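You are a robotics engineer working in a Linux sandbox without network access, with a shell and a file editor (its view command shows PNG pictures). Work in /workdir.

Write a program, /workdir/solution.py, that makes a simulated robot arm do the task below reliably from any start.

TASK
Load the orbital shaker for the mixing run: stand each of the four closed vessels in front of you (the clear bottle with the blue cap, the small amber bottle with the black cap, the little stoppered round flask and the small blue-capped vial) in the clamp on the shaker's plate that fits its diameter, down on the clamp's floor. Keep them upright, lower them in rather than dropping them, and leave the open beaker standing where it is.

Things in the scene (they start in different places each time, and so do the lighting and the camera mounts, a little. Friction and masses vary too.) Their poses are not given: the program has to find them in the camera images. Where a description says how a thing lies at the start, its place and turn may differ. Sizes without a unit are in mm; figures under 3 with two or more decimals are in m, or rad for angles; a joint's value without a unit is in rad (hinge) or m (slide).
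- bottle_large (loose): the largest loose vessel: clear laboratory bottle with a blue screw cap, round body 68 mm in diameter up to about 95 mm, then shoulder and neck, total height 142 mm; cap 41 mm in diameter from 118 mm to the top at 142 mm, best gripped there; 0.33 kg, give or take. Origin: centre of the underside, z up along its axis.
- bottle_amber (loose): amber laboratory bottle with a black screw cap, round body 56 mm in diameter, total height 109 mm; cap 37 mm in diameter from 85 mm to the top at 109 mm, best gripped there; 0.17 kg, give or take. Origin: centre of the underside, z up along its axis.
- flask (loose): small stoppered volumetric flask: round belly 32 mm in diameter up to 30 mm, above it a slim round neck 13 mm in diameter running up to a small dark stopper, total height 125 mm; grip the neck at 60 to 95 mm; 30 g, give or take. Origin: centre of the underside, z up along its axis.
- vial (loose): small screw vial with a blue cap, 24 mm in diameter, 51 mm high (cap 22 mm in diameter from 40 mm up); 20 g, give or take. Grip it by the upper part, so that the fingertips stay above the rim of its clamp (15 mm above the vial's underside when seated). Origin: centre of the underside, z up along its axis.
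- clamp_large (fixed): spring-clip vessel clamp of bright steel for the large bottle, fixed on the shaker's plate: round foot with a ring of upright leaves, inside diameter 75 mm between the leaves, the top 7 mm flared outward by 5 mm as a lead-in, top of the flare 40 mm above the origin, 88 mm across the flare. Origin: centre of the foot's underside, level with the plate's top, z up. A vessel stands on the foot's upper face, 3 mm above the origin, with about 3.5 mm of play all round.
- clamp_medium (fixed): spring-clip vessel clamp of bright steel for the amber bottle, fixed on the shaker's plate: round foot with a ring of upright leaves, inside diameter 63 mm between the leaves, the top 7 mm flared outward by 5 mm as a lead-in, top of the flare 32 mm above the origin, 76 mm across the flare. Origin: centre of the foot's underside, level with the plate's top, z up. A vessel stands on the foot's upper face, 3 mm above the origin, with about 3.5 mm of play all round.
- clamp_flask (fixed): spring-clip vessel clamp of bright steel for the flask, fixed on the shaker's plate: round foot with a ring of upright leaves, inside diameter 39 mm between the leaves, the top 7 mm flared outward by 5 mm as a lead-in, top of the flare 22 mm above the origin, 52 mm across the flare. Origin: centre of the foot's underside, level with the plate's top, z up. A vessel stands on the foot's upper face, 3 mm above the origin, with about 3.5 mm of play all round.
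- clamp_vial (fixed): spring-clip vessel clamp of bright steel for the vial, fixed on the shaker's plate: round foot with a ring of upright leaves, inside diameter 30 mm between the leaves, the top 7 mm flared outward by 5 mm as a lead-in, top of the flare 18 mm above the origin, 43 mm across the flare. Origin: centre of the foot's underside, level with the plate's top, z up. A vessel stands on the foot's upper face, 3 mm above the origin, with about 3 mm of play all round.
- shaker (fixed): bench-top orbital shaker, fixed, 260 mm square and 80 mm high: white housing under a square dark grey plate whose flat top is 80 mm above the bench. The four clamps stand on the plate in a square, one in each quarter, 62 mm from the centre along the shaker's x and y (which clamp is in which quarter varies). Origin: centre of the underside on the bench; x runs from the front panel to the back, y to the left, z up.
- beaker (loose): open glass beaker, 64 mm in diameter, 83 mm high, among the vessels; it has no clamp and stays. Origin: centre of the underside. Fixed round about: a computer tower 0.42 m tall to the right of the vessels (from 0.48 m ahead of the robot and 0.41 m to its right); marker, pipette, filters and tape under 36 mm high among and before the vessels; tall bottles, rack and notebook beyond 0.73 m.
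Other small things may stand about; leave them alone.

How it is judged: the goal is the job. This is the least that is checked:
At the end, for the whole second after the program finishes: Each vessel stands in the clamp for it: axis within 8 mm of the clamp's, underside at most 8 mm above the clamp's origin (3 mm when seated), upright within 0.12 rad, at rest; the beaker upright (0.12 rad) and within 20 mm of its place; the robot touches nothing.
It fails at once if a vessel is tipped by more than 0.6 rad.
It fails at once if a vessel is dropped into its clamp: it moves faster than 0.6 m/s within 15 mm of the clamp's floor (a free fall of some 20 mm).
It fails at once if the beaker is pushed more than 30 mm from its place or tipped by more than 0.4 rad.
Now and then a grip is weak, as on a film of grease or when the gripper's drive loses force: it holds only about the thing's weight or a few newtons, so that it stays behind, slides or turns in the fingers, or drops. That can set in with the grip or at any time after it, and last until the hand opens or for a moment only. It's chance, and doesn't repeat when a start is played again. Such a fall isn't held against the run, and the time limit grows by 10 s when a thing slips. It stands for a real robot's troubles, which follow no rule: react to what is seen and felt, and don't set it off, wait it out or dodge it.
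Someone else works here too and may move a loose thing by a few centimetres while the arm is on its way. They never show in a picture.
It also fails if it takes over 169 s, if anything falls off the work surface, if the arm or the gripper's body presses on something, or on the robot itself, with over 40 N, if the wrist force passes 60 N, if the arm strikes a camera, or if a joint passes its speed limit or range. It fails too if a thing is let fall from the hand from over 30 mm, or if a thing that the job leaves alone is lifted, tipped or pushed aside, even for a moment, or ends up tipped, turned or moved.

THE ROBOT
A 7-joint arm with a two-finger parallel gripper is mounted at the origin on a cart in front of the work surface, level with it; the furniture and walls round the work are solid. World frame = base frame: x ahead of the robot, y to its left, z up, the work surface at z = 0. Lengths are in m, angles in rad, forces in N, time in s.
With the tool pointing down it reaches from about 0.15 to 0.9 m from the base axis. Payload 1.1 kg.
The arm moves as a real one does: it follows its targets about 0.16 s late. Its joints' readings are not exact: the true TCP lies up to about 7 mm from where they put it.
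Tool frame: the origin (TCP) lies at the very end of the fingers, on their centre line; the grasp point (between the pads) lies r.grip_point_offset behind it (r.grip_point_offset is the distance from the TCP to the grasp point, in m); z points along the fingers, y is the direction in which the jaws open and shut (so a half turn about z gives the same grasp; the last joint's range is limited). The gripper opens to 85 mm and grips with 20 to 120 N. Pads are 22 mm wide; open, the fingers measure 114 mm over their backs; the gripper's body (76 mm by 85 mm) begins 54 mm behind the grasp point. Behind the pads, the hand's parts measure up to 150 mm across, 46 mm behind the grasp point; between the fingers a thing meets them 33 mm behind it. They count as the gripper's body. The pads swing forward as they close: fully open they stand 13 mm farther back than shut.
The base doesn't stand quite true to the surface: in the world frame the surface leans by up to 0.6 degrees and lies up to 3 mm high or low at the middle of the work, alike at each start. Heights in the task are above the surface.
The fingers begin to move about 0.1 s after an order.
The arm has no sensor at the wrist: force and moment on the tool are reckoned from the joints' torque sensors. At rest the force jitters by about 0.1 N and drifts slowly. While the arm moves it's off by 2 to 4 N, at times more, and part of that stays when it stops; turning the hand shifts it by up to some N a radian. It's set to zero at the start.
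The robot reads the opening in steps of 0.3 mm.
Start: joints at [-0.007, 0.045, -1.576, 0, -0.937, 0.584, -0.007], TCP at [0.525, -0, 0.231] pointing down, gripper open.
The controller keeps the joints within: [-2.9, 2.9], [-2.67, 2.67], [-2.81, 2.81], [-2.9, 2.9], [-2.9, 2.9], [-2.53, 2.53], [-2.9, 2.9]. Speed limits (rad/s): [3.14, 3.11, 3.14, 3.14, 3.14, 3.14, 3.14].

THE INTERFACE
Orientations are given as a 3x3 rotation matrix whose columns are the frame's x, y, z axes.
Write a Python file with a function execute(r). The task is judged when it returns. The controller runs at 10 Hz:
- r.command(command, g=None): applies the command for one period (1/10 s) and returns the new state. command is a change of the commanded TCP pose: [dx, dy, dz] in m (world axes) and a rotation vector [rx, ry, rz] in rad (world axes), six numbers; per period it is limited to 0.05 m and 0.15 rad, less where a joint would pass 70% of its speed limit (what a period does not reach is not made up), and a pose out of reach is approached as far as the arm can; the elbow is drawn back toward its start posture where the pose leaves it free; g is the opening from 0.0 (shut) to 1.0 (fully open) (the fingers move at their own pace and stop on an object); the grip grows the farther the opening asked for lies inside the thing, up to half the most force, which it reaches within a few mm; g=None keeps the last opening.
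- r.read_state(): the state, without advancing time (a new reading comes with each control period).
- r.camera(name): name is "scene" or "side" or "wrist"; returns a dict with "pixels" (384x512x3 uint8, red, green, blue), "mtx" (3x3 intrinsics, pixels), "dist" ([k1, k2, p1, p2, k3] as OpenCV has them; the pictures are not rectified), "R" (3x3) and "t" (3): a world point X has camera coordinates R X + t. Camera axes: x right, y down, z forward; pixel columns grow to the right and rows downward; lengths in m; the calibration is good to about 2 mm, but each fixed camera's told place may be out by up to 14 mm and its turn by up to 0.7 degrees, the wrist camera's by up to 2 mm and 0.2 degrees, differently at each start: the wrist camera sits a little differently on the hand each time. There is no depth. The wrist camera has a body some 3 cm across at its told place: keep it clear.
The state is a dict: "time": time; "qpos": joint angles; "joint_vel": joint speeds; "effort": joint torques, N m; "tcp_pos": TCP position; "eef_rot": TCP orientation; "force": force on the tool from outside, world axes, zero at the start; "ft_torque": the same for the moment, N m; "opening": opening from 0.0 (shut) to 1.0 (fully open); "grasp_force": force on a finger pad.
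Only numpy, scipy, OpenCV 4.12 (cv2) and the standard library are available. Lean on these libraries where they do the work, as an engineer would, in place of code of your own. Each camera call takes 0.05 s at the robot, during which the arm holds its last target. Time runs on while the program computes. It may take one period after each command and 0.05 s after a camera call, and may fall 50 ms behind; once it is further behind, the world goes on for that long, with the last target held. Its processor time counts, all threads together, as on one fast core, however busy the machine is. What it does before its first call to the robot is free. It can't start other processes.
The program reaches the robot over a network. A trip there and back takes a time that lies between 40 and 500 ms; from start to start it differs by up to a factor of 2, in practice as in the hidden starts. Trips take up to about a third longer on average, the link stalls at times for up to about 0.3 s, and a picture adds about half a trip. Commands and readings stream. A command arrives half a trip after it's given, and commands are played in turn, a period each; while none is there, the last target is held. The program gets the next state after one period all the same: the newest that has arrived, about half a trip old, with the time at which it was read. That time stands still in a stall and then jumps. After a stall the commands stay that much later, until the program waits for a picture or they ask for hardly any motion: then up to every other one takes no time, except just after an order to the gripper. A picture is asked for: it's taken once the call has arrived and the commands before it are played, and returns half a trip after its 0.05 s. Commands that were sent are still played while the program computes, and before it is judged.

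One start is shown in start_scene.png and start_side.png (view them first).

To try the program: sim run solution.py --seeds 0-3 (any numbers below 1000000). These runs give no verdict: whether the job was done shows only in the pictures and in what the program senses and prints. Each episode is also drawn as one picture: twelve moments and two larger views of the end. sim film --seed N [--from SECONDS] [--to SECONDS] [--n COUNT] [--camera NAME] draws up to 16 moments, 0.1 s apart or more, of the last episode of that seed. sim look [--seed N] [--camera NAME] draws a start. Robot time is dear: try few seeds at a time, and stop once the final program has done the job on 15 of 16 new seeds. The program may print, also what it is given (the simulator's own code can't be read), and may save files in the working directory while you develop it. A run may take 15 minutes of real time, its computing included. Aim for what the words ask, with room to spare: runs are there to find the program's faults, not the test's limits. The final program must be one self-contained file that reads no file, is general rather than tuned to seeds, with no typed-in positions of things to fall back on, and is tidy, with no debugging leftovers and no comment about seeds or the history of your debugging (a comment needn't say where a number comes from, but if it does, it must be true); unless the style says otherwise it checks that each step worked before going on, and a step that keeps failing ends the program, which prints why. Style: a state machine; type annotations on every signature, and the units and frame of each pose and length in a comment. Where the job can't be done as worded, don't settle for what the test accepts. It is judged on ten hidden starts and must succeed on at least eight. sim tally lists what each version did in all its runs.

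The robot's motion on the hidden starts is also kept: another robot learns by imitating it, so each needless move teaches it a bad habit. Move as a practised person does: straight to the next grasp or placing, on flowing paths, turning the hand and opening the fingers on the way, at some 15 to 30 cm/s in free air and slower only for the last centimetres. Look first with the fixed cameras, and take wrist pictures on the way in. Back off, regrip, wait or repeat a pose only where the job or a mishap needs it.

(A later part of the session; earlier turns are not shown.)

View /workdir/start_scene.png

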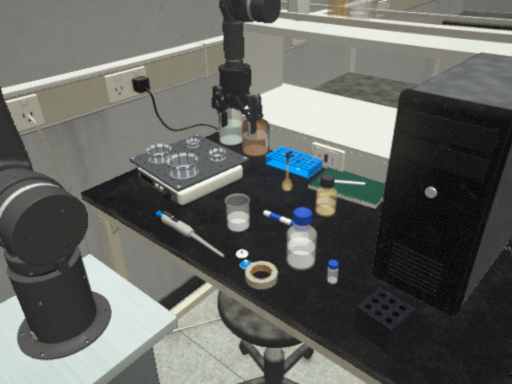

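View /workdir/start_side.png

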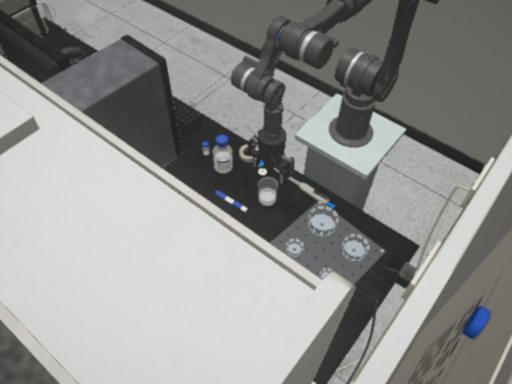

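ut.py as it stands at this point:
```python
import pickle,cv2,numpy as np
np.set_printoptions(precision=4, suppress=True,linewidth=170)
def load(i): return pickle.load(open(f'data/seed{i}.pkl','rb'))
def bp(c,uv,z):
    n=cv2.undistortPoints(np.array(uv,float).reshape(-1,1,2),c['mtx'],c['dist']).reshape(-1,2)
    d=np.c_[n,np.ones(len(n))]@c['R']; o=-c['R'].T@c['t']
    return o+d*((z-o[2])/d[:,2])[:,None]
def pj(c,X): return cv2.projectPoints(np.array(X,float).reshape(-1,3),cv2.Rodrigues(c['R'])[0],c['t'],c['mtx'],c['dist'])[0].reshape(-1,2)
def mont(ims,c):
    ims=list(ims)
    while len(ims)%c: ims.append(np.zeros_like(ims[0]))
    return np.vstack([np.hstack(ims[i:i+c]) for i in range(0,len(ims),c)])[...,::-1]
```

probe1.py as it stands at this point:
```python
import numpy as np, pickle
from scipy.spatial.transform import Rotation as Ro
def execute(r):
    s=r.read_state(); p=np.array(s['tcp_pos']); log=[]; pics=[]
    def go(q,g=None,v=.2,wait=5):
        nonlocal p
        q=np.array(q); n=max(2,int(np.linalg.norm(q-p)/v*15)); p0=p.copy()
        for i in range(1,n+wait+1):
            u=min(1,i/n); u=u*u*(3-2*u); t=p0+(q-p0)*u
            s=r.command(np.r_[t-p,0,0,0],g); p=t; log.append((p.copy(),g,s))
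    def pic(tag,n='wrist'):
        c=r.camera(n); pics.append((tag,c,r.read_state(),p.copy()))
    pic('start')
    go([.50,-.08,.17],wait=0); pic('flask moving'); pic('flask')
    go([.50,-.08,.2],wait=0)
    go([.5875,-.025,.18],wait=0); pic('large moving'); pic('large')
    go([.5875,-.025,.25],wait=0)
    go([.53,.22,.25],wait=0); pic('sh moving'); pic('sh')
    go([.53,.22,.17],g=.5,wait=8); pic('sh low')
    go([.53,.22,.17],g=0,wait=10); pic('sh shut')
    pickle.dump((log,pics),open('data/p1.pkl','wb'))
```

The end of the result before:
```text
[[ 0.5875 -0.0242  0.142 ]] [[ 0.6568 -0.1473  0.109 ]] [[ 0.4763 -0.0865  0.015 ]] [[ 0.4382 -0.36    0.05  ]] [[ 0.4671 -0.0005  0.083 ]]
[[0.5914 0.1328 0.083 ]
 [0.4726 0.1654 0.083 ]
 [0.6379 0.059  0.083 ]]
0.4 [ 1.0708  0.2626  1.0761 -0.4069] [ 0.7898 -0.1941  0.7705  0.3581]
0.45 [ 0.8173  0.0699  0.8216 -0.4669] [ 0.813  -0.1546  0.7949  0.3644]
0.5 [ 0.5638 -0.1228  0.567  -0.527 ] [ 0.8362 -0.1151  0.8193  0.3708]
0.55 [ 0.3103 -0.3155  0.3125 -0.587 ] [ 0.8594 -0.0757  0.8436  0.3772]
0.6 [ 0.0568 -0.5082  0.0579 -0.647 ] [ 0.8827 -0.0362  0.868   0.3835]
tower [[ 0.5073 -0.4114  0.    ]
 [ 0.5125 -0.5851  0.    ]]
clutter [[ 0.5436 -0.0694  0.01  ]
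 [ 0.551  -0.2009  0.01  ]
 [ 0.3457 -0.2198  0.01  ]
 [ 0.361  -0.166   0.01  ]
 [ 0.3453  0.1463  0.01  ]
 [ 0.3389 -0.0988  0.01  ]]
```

```bash
cd /workdir; sed -i 's/\[.50,-.08,/[.4763,-.0865,/' probe1.py; sim run probe1.py --seeds 0; python3 - <<'E'
from ut import *
log,pics=pickle.load(open('data/p1.pkl','rb'))
for tag,c,s,p in pics: print(tag,list(c.keys()),s['time'],-c['R'].T@c['t']-p,s['tcp_pos']-p)
for p,g,s in log: print('%.3f'%s['time'],p,s['tcp_pos'],s['force'].round(1),g,round(s['opening'],3),s['grasp_force'])
cv2.imwrite('m.png',mont([cv2.resize(pics[i][1]['pixels'],None,fx=2,fy=2,interpolation=cv2.INTER_CUBIC) for i in (2,3,6,8)],2))
E
```

View /workdir/m.png

```text
seed 0: ran (10.88 s)
  peaks (forces smoothed over 0.04 s; joint_speed as a share of its limit): {'wrist_N': 1.18, 'joint_speed': 0.13}
seed 0 drawn, picture: /workdir/pics/film_17_0.png
1 run
start ['pixels', 'mtx', 'dist', 'R', 't'] 0.2167 [ 0.0725 -0.0124  0.1421] [0.0001 0.     0.0001]
flask moving ['pixels', 'mtx', 'dist', 'R', 't'] 1.35 [ 0.078  -0.0029  0.1499] [0.0011 0.0018 0.0021]
flask ['pixels', 'mtx', 'dist', 'R', 't'] 1.6583 [ 0.0731 -0.0119  0.1433] [0.0007 0.0004 0.0009]
large moving ['pixels', 'mtx', 'dist', 'R', 't'] 3.1167 [ 0.0618 -0.0183  0.1444] [-0.0024 -0.0013  0.0007]
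large ['pixels', 'mtx', 'dist', 'R', 't'] 3.375 [ 0.072  -0.0128  0.1431] [-0.     -0.0004  0.0011]
sh moving ['pixels', 'mtx', 'dist', 'R', 't'] 6.0333 [ 0.0736 -0.019   0.1428] [ 0.0005 -0.0018  0.0005]
sh ['pixels', 'mtx', 'dist', 'R', 't'] 6.3167 [ 0.0728 -0.013   0.1427] [ 0.0005 -0.0005  0.0007]
sh low ['pixels', 'mtx', 'dist', 'R', 't'] 7.95 [ 0.0728 -0.0124  0.143 ] [0.0005 0.     0.0007]
sh shut ['pixels', 'mtx', 'dist', 'R', 't'] 9.45 [ 0.0728 -0.0124  0.1429] [0.0006 0.0001 0.0007]
0.308 [ 0.5225 -0.0037  0.228 ] [0.5248 0.     0.2309] [-0.5 -1.1 -0.3] None 0.999 0.0
0.408 [ 0.517  -0.0135  0.2211] [0.5249 0.     0.231 ] [-0.7 -1.3 -0.1] None 0.999 0.0
0.525 [ 0.5093 -0.0274  0.2114] [ 0.5249 -0.      0.2311] [-0.7 -1.1 -0.5] None 0.999 0.0
0.608 [ 0.5004 -0.0432  0.2003] [ 0.525  -0.0019  0.2314] [ 0.8 -0.3 -0.2] None 0.999 0.0
0.717 [ 0.4916 -0.0591  0.1892] [ 0.5209 -0.0098  0.2262] [ 0.2  2.4 -1.9] None 0.999 0.0
0.808 [ 0.4838 -0.073   0.1795] [ 0.5138 -0.0208  0.2177] [-0.2  0.3  0.2] None 0.999 0.0
0.892 [ 0.4784 -0.0828  0.1726] [ 0.5067 -0.033   0.2087] [-0.5  1.5 -2.4] None 0.999 0.0
1.025 [ 0.4763 -0.0865  0.17  ] [ 0.495  -0.0536  0.1944] [ 1.3  1.1 -0.3] None 0.999 0.0
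1.775 [ 0.4763 -0.0865  0.185 ] [ 0.4769 -0.0862  0.1708] [ 0.2  2.1 -1.2] None 0.999 0.0
1.842 [ 0.4763 -0.0865  0.2   ] [ 0.4768 -0.0863  0.1708] [ 0.2  1.8 -1.1] None 0.999 0.0
1.958 [ 0.4801 -0.0844  0.1993] [ 0.4769 -0.0864  0.1712] [ 0.7  2.3 -1.8] None 0.999 0.0
2.058 [ 0.4903 -0.0787  0.1975] [ 0.4756 -0.0862  0.1778] [-1.1  0.4 -3.4] None 0.999 0.0
2.175 [ 0.5051 -0.0706  0.1948] [ 0.4778 -0.0867  0.1934] [-0.8  1.3 -1.2] None 0.999 0.0
2.242 [ 0.5227 -0.0609  0.1917] [ 0.4804 -0.0867  0.1987] [-2.5  0.5 -0.6] None 0.999 0.0
2.342 [ 0.5411 -0.0506  0.1883] [ 0.4853 -0.0833  0.2013] [-0.7  0.1 -2. ] None 0.999 0.0
2.458 [ 0.5587 -0.0409  0.1852] [ 0.4952 -0.0766  0.1988] [-1.5  0.4 -0.9] None 0.999 0.0
2.558 [ 0.5735 -0.0328  0.1825] [ 0.51   -0.0684  0.1955] [-0.4  0.2 -0.7] None 0.999 0.0
2.625 [ 0.5837 -0.0271  0.1807] [ 0.5211 -0.0622  0.1932] [-1.6 -0.  -1.6] None 0.999 0.0
2.767 [ 0.5875 -0.025   0.18  ] [ 0.546  -0.0483  0.1884] [-0.9  1.3 -1.4] None 0.999 0.0
3.492 [ 0.5875 -0.025   0.1873] [ 0.5877 -0.0253  0.1811] [-1.8 -0.1 -0.3] None 0.999 0.0
3.600 [ 0.5875 -0.025   0.2046] [ 0.5877 -0.0252  0.1809] [-1.8  0.1 -0.8] None 0.999 0.0
3.683 [ 0.5875 -0.025   0.2254] [ 0.5878 -0.0251  0.1816] [-1.8  0.6 -1.3] None 0.999 0.0
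3.783 [ 0.5875 -0.025   0.2427] [ 0.5885 -0.0251  0.1855] [-0.8 -0.1 -2.2] None 0.999 0.0
3.892 [ 0.5875 -0.025   0.25  ] [ 0.5877 -0.025   0.1989] [-0.4  0.7 -1.8] None 0.999 0.0
3.958 [ 0.587  -0.0228  0.25  ] [ 0.5883 -0.025   0.212 ] [-1.8  0.6 -0.8] None 0.999 0.0
4.100 [ 0.5855 -0.0166  0.25  ] [ 0.5896 -0.0251  0.2383] [-0.7  0.1 -0.9] None 0.999 0.0
4.183 [ 0.5832 -0.0069  0.25  ] [ 0.5894 -0.0249  0.2467] [-1.1  1.2 -1.2] None 0.999 0.0
4.300 [0.5802 0.0059 0.25  ] [ 0.588  -0.0227  0.2499] [ 0.7 -0.1 -3.1] None 0.999 0.0
4.392 [0.5767 0.0212 0.25  ] [ 0.5873 -0.018   0.2513] [-1.8 -0.5 -2.8] None 0.999 0.0
4.500 [0.5726 0.0385 0.25  ] [ 0.5855 -0.0086  0.2526] [-0.3 -1.3  0.1] None 0.999 0.0
4.567 [0.5682 0.0573 0.25  ] [ 0.583  -0.0015  0.2523] [-0.4  0.  -1.1] None 0.999 0.0
4.700 [0.5635 0.0772 0.25  ] [0.5788 0.0137 0.2513] [-0.7  0.4  0.5] None 0.999 0.0
4.792 [0.5588 0.0975 0.25  ] [0.5755 0.0276 0.251 ] [-2.4  0.4 -2. ] None 0.999 0.0
4.900 [0.554  0.1178 0.25  ] [0.5711 0.0467 0.2509] [-1.1  0.2 -1.4] None 0.999 0.0
5.000 [0.5493 0.1377 0.25  ] [0.5666 0.0658 0.251 ] [-1.8 -0.3 -1.9] None 0.999 0.0
5.058 [0.5449 0.1565 0.25  ] [0.5639 0.0773 0.251 ] [ 0.8 -0.9 -0.9] None 0.999 0.0
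5.200 [0.5408 0.1738 0.25  ] [0.5572 0.1058 0.251 ] [-1.1 -0.  -1.1] None 0.999 0.0
5.300 [0.5373 0.1891 0.25  ] [0.5525 0.1258 0.251 ] [ 0.8  1.7 -2.4] None 0.999 0.0
5.392 [0.5343 0.2019 0.25  ] [0.5481 0.1435 0.251 ] [ 0.4  0.2 -0.9] None 0.999 0.0
5.483 [0.532  0.2116 0.25  ] [0.5435 0.1601 0.251 ] [-0.2  0.2 -2.2] None 0.999 0.0
5.558 [0.5305 0.2178 0.25  ] [0.5397 0.1726 0.251 ] [-1.5  0.7 -0.9] None 0.999 0.0
5.700 [0.53 0.22 0.25] [0.5344 0.193  0.251 ] [-0.3 -0.8 -2.4] None 0.999 0.0
6.425 [0.53   0.22   0.2417] [0.5304 0.2197 0.2507] [-0.3  1.1 -2. ] 0.5 0.999 0.0
6.525 [0.53   0.22   0.2218] [0.5304 0.2198 0.2507] [-0.3  1.  -2. ] 0.5 0.999 0.0
6.608 [0.53   0.22   0.1982] [0.5305 0.2199 0.2507] [-0.5  1.1 -1.9] 0.5 0.999 0.0
6.725 [0.53   0.22   0.1783] [0.5318 0.2205 0.2486] [-0.1  1.7 -0.5] 0.5 0.871 0.0
6.808 [0.53 0.22 0.17] [0.5329 0.221  0.2384] [-1.8  1.  -0.1] 0.5 0.735 0.0
6.917 [0.53 0.22 0.17] [0.5316 0.2205 0.2154] [-1.4  1.   0.2] 0.5 0.544 0.0
7.017 [0.53 0.22 0.17] [0.5301 0.2199 0.193 ] [-0.5 -0.1 -2.4] 0.5 0.5 0.0
7.125 [0.53 0.22 0.17] [0.5291 0.2195 0.1768] [-1.5  1.9  0.4] 0.5 0.5 0.0
7.208 [0.53 0.22 0.17] [0.5293 0.2196 0.1721] [-0.2  1.9 -1.6] 0.5 0.5 0.0
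7.317 [0.53 0.22 0.17] [0.5304 0.22   0.1714] [ 0.3  0.1 -1.6] 0.5 0.5 0.0
7.425 [0.53 0.22 0.17] [0.5308 0.2201 0.1713] [-0.  -0.  -1.8] 0.5 0.5 0.0
7.525 [0.53 0.22 0.17] [0.5307 0.2201 0.1711] [ 0.8  0.1 -1.4] 0.5 0.5 0.0
7.617 [0.53 0.22 0.17] [0.5306 0.2201 0.1709] [ 1.   0.6 -1.5] 0.5 0.5 0.0
8.000 [0.53 0.22 0.17] [0.5305 0.22   0.1707] [ 1.3  1.  -1.6] 0 0.5 0.0
8.158 [0.53 0.22 0.17] [0.5304 0.22   0.1707] [ 1.5  1.  -1.6] 0 0.5 0.0
8.242 [0.53 0.22 0.17] [0.5304 0.22   0.1707] [ 1.3  1.  -1.5] 0 0.5 0.0
8.350 [0.53 0.22 0.17] [0.5305 0.22   0.1707] [ 1.3  0.8 -1.4] 0 0.345 0.0
8.442 [0.53 0.22 0.17] [0.5304 0.22   0.1707] [ 1.2  1.  -1.5] 0 0.184 0.0
8.558 [0.53 0.22 0.17] [0.5304 0.22   0.1707] [ 1.4  1.  -1.3] 0 0.003 0.0
8.658 [0.53 0.22 0.17] [0.5304 0.22   0.1707] [ 1.2  0.9 -1.5] 0 0.0 0.0
8.742 [0.53 0.22 0.17] [0.5304 0.22   0.1707] [ 1.2  0.8 -1.4] 0 0.0 0.0
8.858 [0.53 0.22 0.17] [0.5304 0.22   0.1707] [ 1.3  0.9 -1.5] 0 0.0 0.0
8.958 [0.53 0.22 0.17] [0.5304 0.22   0.1707] [ 1.4  0.9 -1.4] 0 0.0 0.0
9.025 [0.53 0.22 0.17] [0.5305 0.22   0.1707] [ 0.7  0.5 -1.6] 0 0.0 0.0
9.158 [0.53 0.22 0.17] [0.5306 0.2201 0.1707] [ 0.6  0.5 -1.7] 0 0.0 0.0
```

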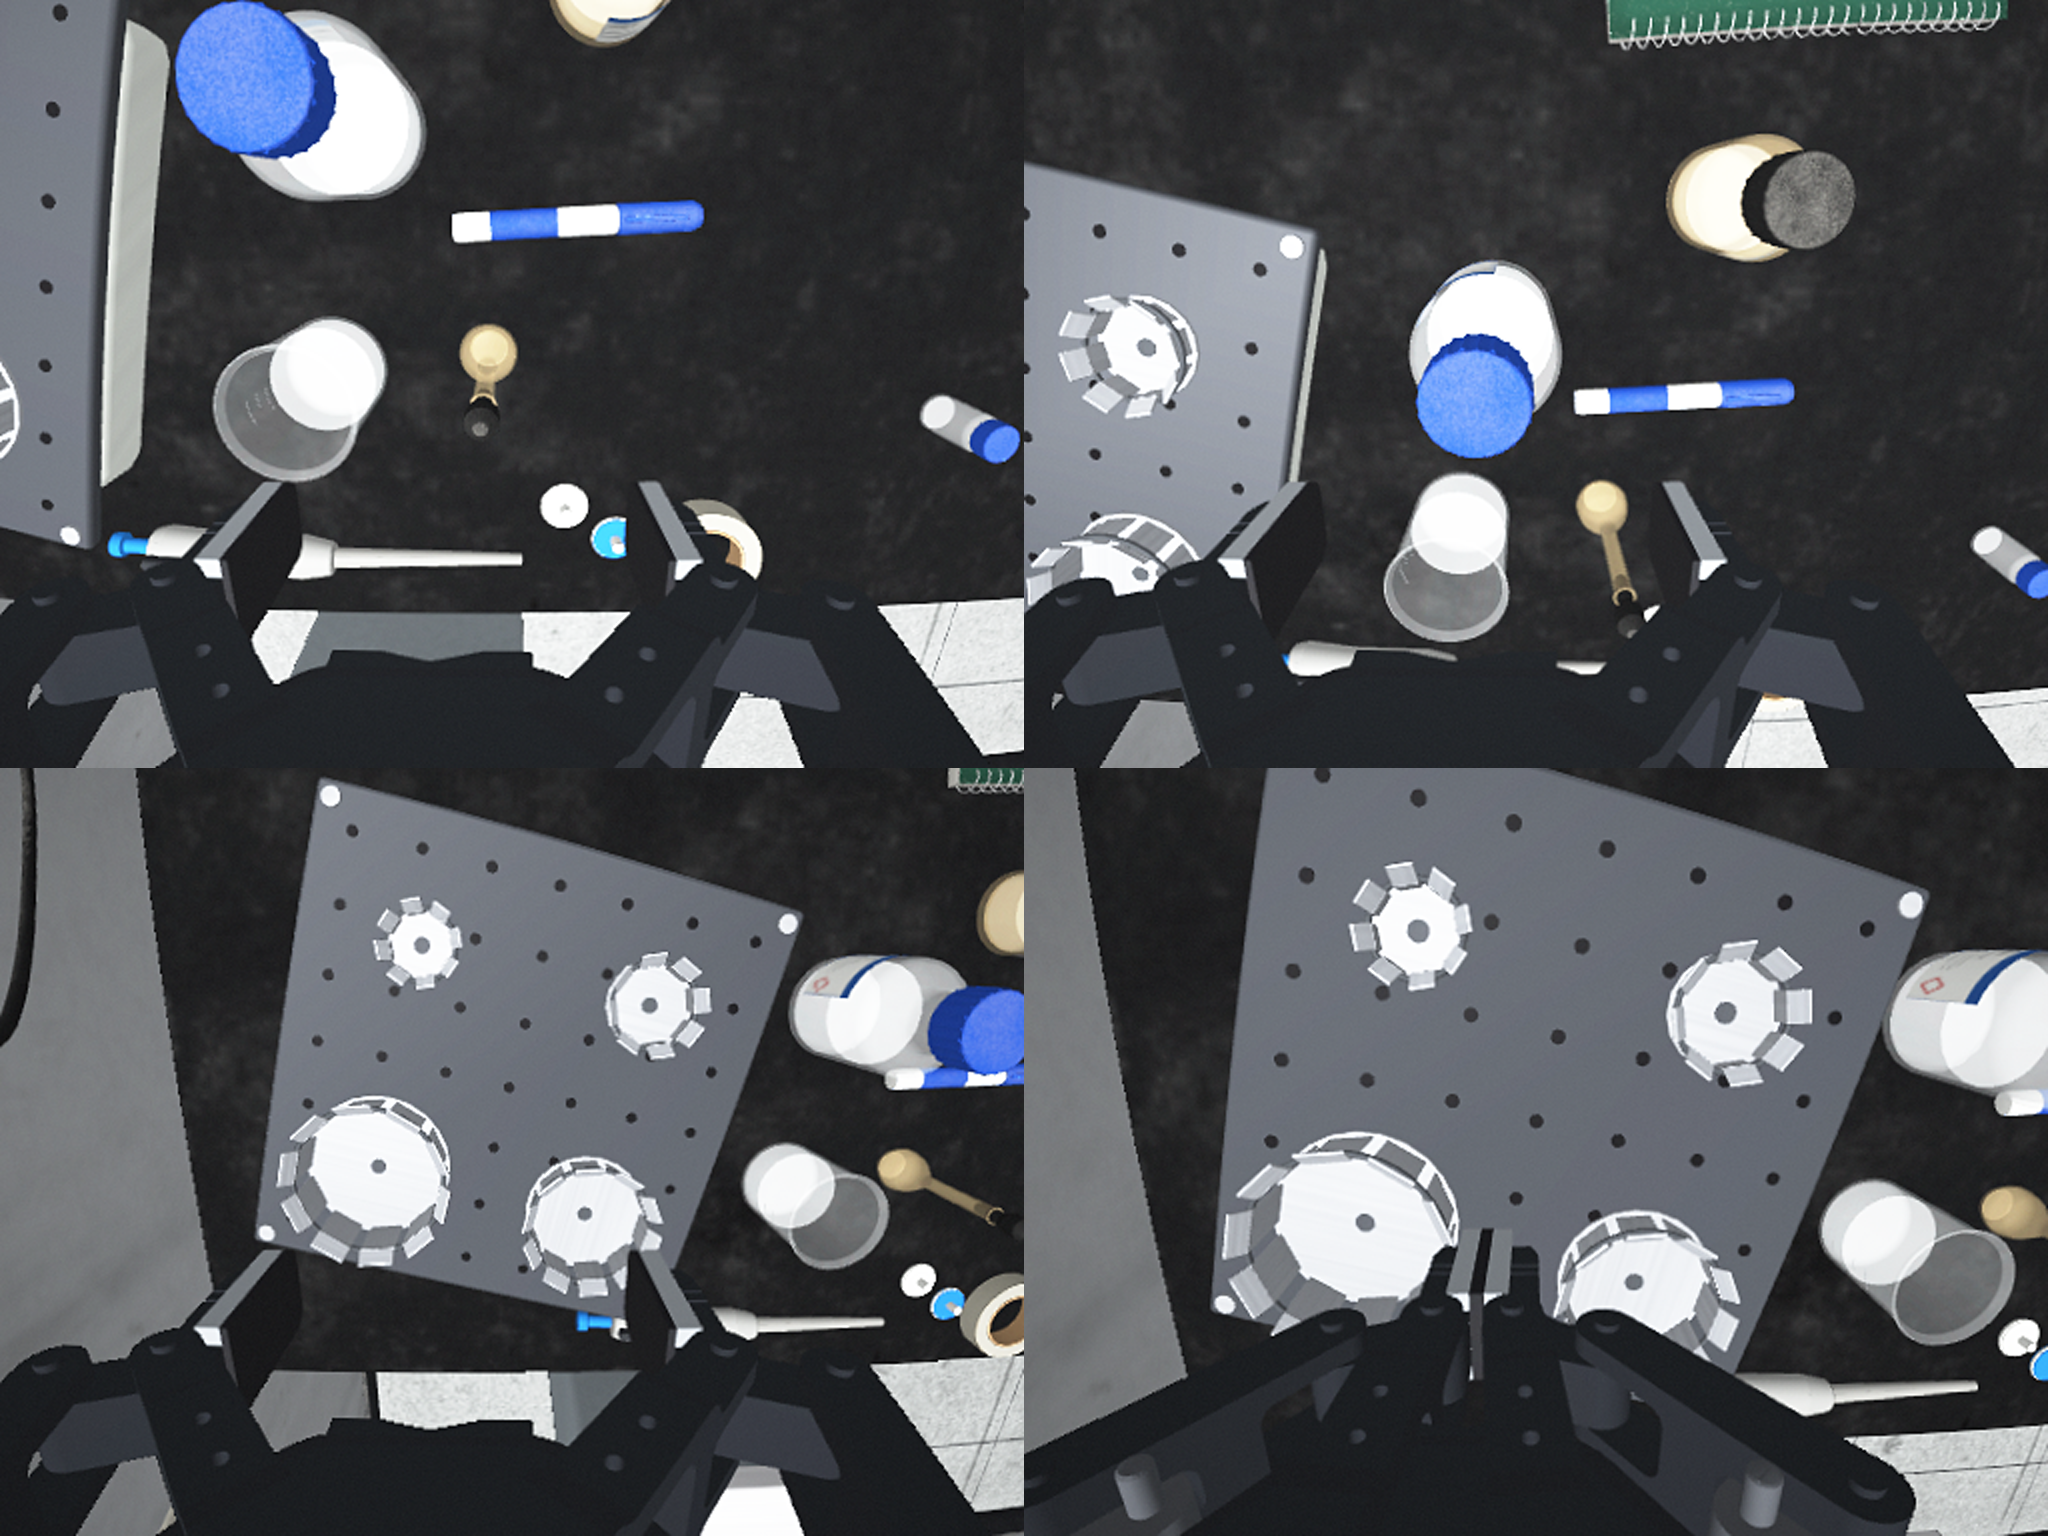

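```bash
cd /workdir; cat > an1.py <<'E'
from ut import *
from scipy.optimize import least_squares
log,pics=pickle.load(open('data/p1.pkl','rb'))
def dots(c):
    g=cv2.cvtColor(c['pixels'],cv2.COLOR_RGB2GRAY)
    bg=cv2.medianBlur(g,21).astype(np.float32); d=1-g/(bg+1)
    m=((d>.25)&(bg>60)).astype(np.uint8)
    n,l,st,ce=cv2.connectedComponentsWithStats(m)
    ok=(st[:,4]>=8)&(st[:,4]<150)&(st[:,4]>.6*st[:,2]*st[:,3])&(abs(st[:,2]-st[:,3])<=2)
    return ce[ok]
def fit(c,c0,th0):
    uv=dots(c);P=bp(c,uv,.08)[:,:2]
    z=(P[:,0]+1j*P[:,1]); 
    D=(z[:,None]-z[None]).ravel(); D=D[(abs(D)>.031)&(abs(D)<.040)]
    th=np.angle((D**4).sum())/4; pit=np.median(abs(D))
    q=z*np.exp(-1j*th)/pit
    o=np.angle(np.exp(2j*np.pi*q.real).sum())/2/np.pi+1j*np.angle(np.exp(2j*np.pi*q.imag).sum())/2/np.pi
    k=np.round(q-o); ok=abs(q-o-k)<.07
    a,b=np.polyfit(k[ok],z[ok],1)
    return uv,z,k,ok,a,b
for tag,c in [(p[0],p[1]) for p in pics if p[0][0]=='s']+[(i,load(i)['wrist']) for i in range(16)]:
    uv,z,k,ok,a,b=fit(c,0,0)
    obj=np.c_[k[ok].real,k[ok].imag,0*k[ok].real]*.035; m=obj.mean(0); obj-=m
    _,rv,tv=cv2.solvePnP(obj,uv[ok],c['mtx'],c['dist'])
    Rw=c['R'].T@cv2.Rodrigues(rv)[0]; tw=c['R'].T@(tv.ravel()-c['t'])
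    k0=np.round((.545+.21j-b)/a)
    print(tag,ok.sum(),len(ok),'pitch %.5f th %.4f rms %.5f'%(abs(a),np.angle(a),np.std(z[ok]-a*k[ok]-b)),np.round(b+a*k0,4),Rw[:2,2],tw)
    if tag=='sh':
        print((z[~ok]-b)/a-k0); print((bp(c,uv[~ok],.084)[:,:2]@[1,1j]-b)/a-k0)
        print((bp(c,np.array([[330,796-768],[788,924-768],[266,1233-768],[322,777-768],[804,914-768]])/2-.25,.08)[:,:2]@[1,1j]-b)/a-k0)
def crop(c,X,h,s):
    u,v=pj(c,X)[0]; return cv2.resize(cv2.getRectSubPix(c['pixels'],(h,h),(round(u)+.5,round(v)+.5)),(s,s),interpolation=cv2.INTER_CUBIC)
ims=[crop(pics[2][1],[.4763,-.0865,.07],80,480),crop(pics[7][1],[.4763,-.0865,.03],80,480)]
def cp(i,n,u,v,h): return cv2.resize(cv2.getRectSubPix(load(i)[n]['pixels'],(h,h),(u+.5,v+.5)),(480,480),interpolation=cv2.INTER_CUBIC)
ims+=[cp(6,'wrist',442,62,100),cp(11,'wrist',435,225,130),cp(12,'wrist',427,205,60),cp(12,'scene',315,278,80),cp(8,'scene',330,270,90),cp(1,'scene',344,232,100)]
cv2.imwrite('m.png',(255*(mont(ims,4)/255)**.7).astype(np.uint8))
E
python3 an1.py
```

View /workdir/m.png

```text
start 23 29 pitch 0.03676 th -0.2447 rms 0.00045 (0.5494+0.2093j) [-0.0095 -0.0095] [0.5652 0.1656 0.0937]
sh moving 33 42 pitch 0.03655 th -0.2472 rms 0.00045 (0.5473+0.2066j) [-0.0089 -0.0119] [0.5714 0.1974 0.0936]
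sh 31 39 pitch 0.03656 th -0.2467 rms 0.00031 (0.5472+0.2065j) [-0.0064 -0.0116] [0.5783 0.2002 0.0936]
[ 1.7206+2.2928j  1.7194+1.7336j  1.7333+1.2357j  1.3388+1.4145j  1.2083+1.7748j  1.7183-1.7486j -1.7615+1.7264j -1.7454-1.7442j]
[ 1.7174+2.2684j  1.7162+1.7164j  1.7299+1.2248j  1.3405+1.4014j  1.2116+1.757j   1.7151-1.7213j -1.7202+1.7092j -1.7043-1.717j ]
[ 3.3778+3.3938j  3.3586-3.3859j -3.4158+3.3898j  3.593 +3.5479j  3.555 -3.5697j]
sh low 32 40 pitch 0.03673 th -0.2470 rms 0.00037 (0.5472+0.206j) [-0.0062 -0.0109] [0.5762 0.1992 0.0912]
sh shut 29 37 pitch 0.03674 th -0.2473 rms 0.00039 (0.5472+0.206j) [-0.0072 -0.0109] [0.5886 0.1973 0.0912]
0 22 27 pitch 0.03678 th -0.2447 rms 0.00038 (0.5493+0.2092j) [-0.0084 -0.0095] [0.5677 0.1651 0.0938]
1 25 29 pitch 0.03664 th 0.2235 rms 0.00039 (0.5515+0.2093j) [-0.0092 -0.0068] [0.5392 0.186  0.0932]
2 20 24 pitch 0.03646 th -0.2080 rms 0.00042 (0.5308+0.2088j) [-0.0095 -0.0039] [0.532  0.1679 0.0919]
3 27 30 pitch 0.03668 th 0.0387 rms 0.00045 (0.5592+0.2091j) [-0.0087 -0.0047] [0.5363 0.1629 0.0935]
4 24 27 pitch 0.03646 th -0.2102 rms 0.00056 (0.5308+0.2274j) [-0.0113 -0.0059] [0.5516 0.1782 0.0916]
5 18 20 pitch 0.03653 th -0.1116 rms 0.00041 (0.5573+0.1982j) [-0.0108 -0.0049] [0.5737 0.1818 0.0923]
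6 24 29 pitch 0.03681 th -0.0653 rms 0.00066 (0.5453+0.2131j) [-0.0088 -0.0072] [0.5401 0.1763 0.0942]
7 24 27 pitch 0.03660 th -0.1381 rms 0.00035 (0.5444+0.2049j) [-0.0082 -0.0048] [0.545  0.1837 0.093 ]
8 22 24 pitch 0.03655 th 0.1405 rms 0.00039 (0.5402+0.2091j) [-0.01   -0.0024] [0.5444 0.1868 0.0929]
9 21 24 pitch 0.03662 th 0.1361 rms 0.00049 (0.5631+0.2087j) [-0.0121 -0.0046] [0.5594 0.1745 0.0933]
10 27 30 pitch 0.03652 th -0.1765 rms 0.00041 (0.5297+0.2128j) [-0.01   -0.0056] [0.5653 0.1593 0.0922]
11 25 29 pitch 0.03635 th -0.2385 rms 0.00040 (0.5592+0.2095j) [-0.0089 -0.002 ] [0.5291 0.1784 0.0913]
12 17 20 pitch 0.03680 th -0.1651 rms 0.00041 (0.5622+0.2024j) [-0.0106 -0.0084] [0.5523 0.1855 0.0942]
13 18 20 pitch 0.03667 th -0.1221 rms 0.00073 (0.5585+0.201j) [-0.0116  0.0029] [0.5672 0.1839 0.0944]
14 23 28 pitch 0.03671 th 0.1777 rms 0.00047 (0.56+0.2134j) [-0.0113 -0.0073] [0.5768 0.1608 0.0935]
15 20 23 pitch 0.03676 th -0.2328 rms 0.00042 (0.5452+0.2037j) [-0.0082 -0.0088] [0.5613 0.1758 0.0938]
```

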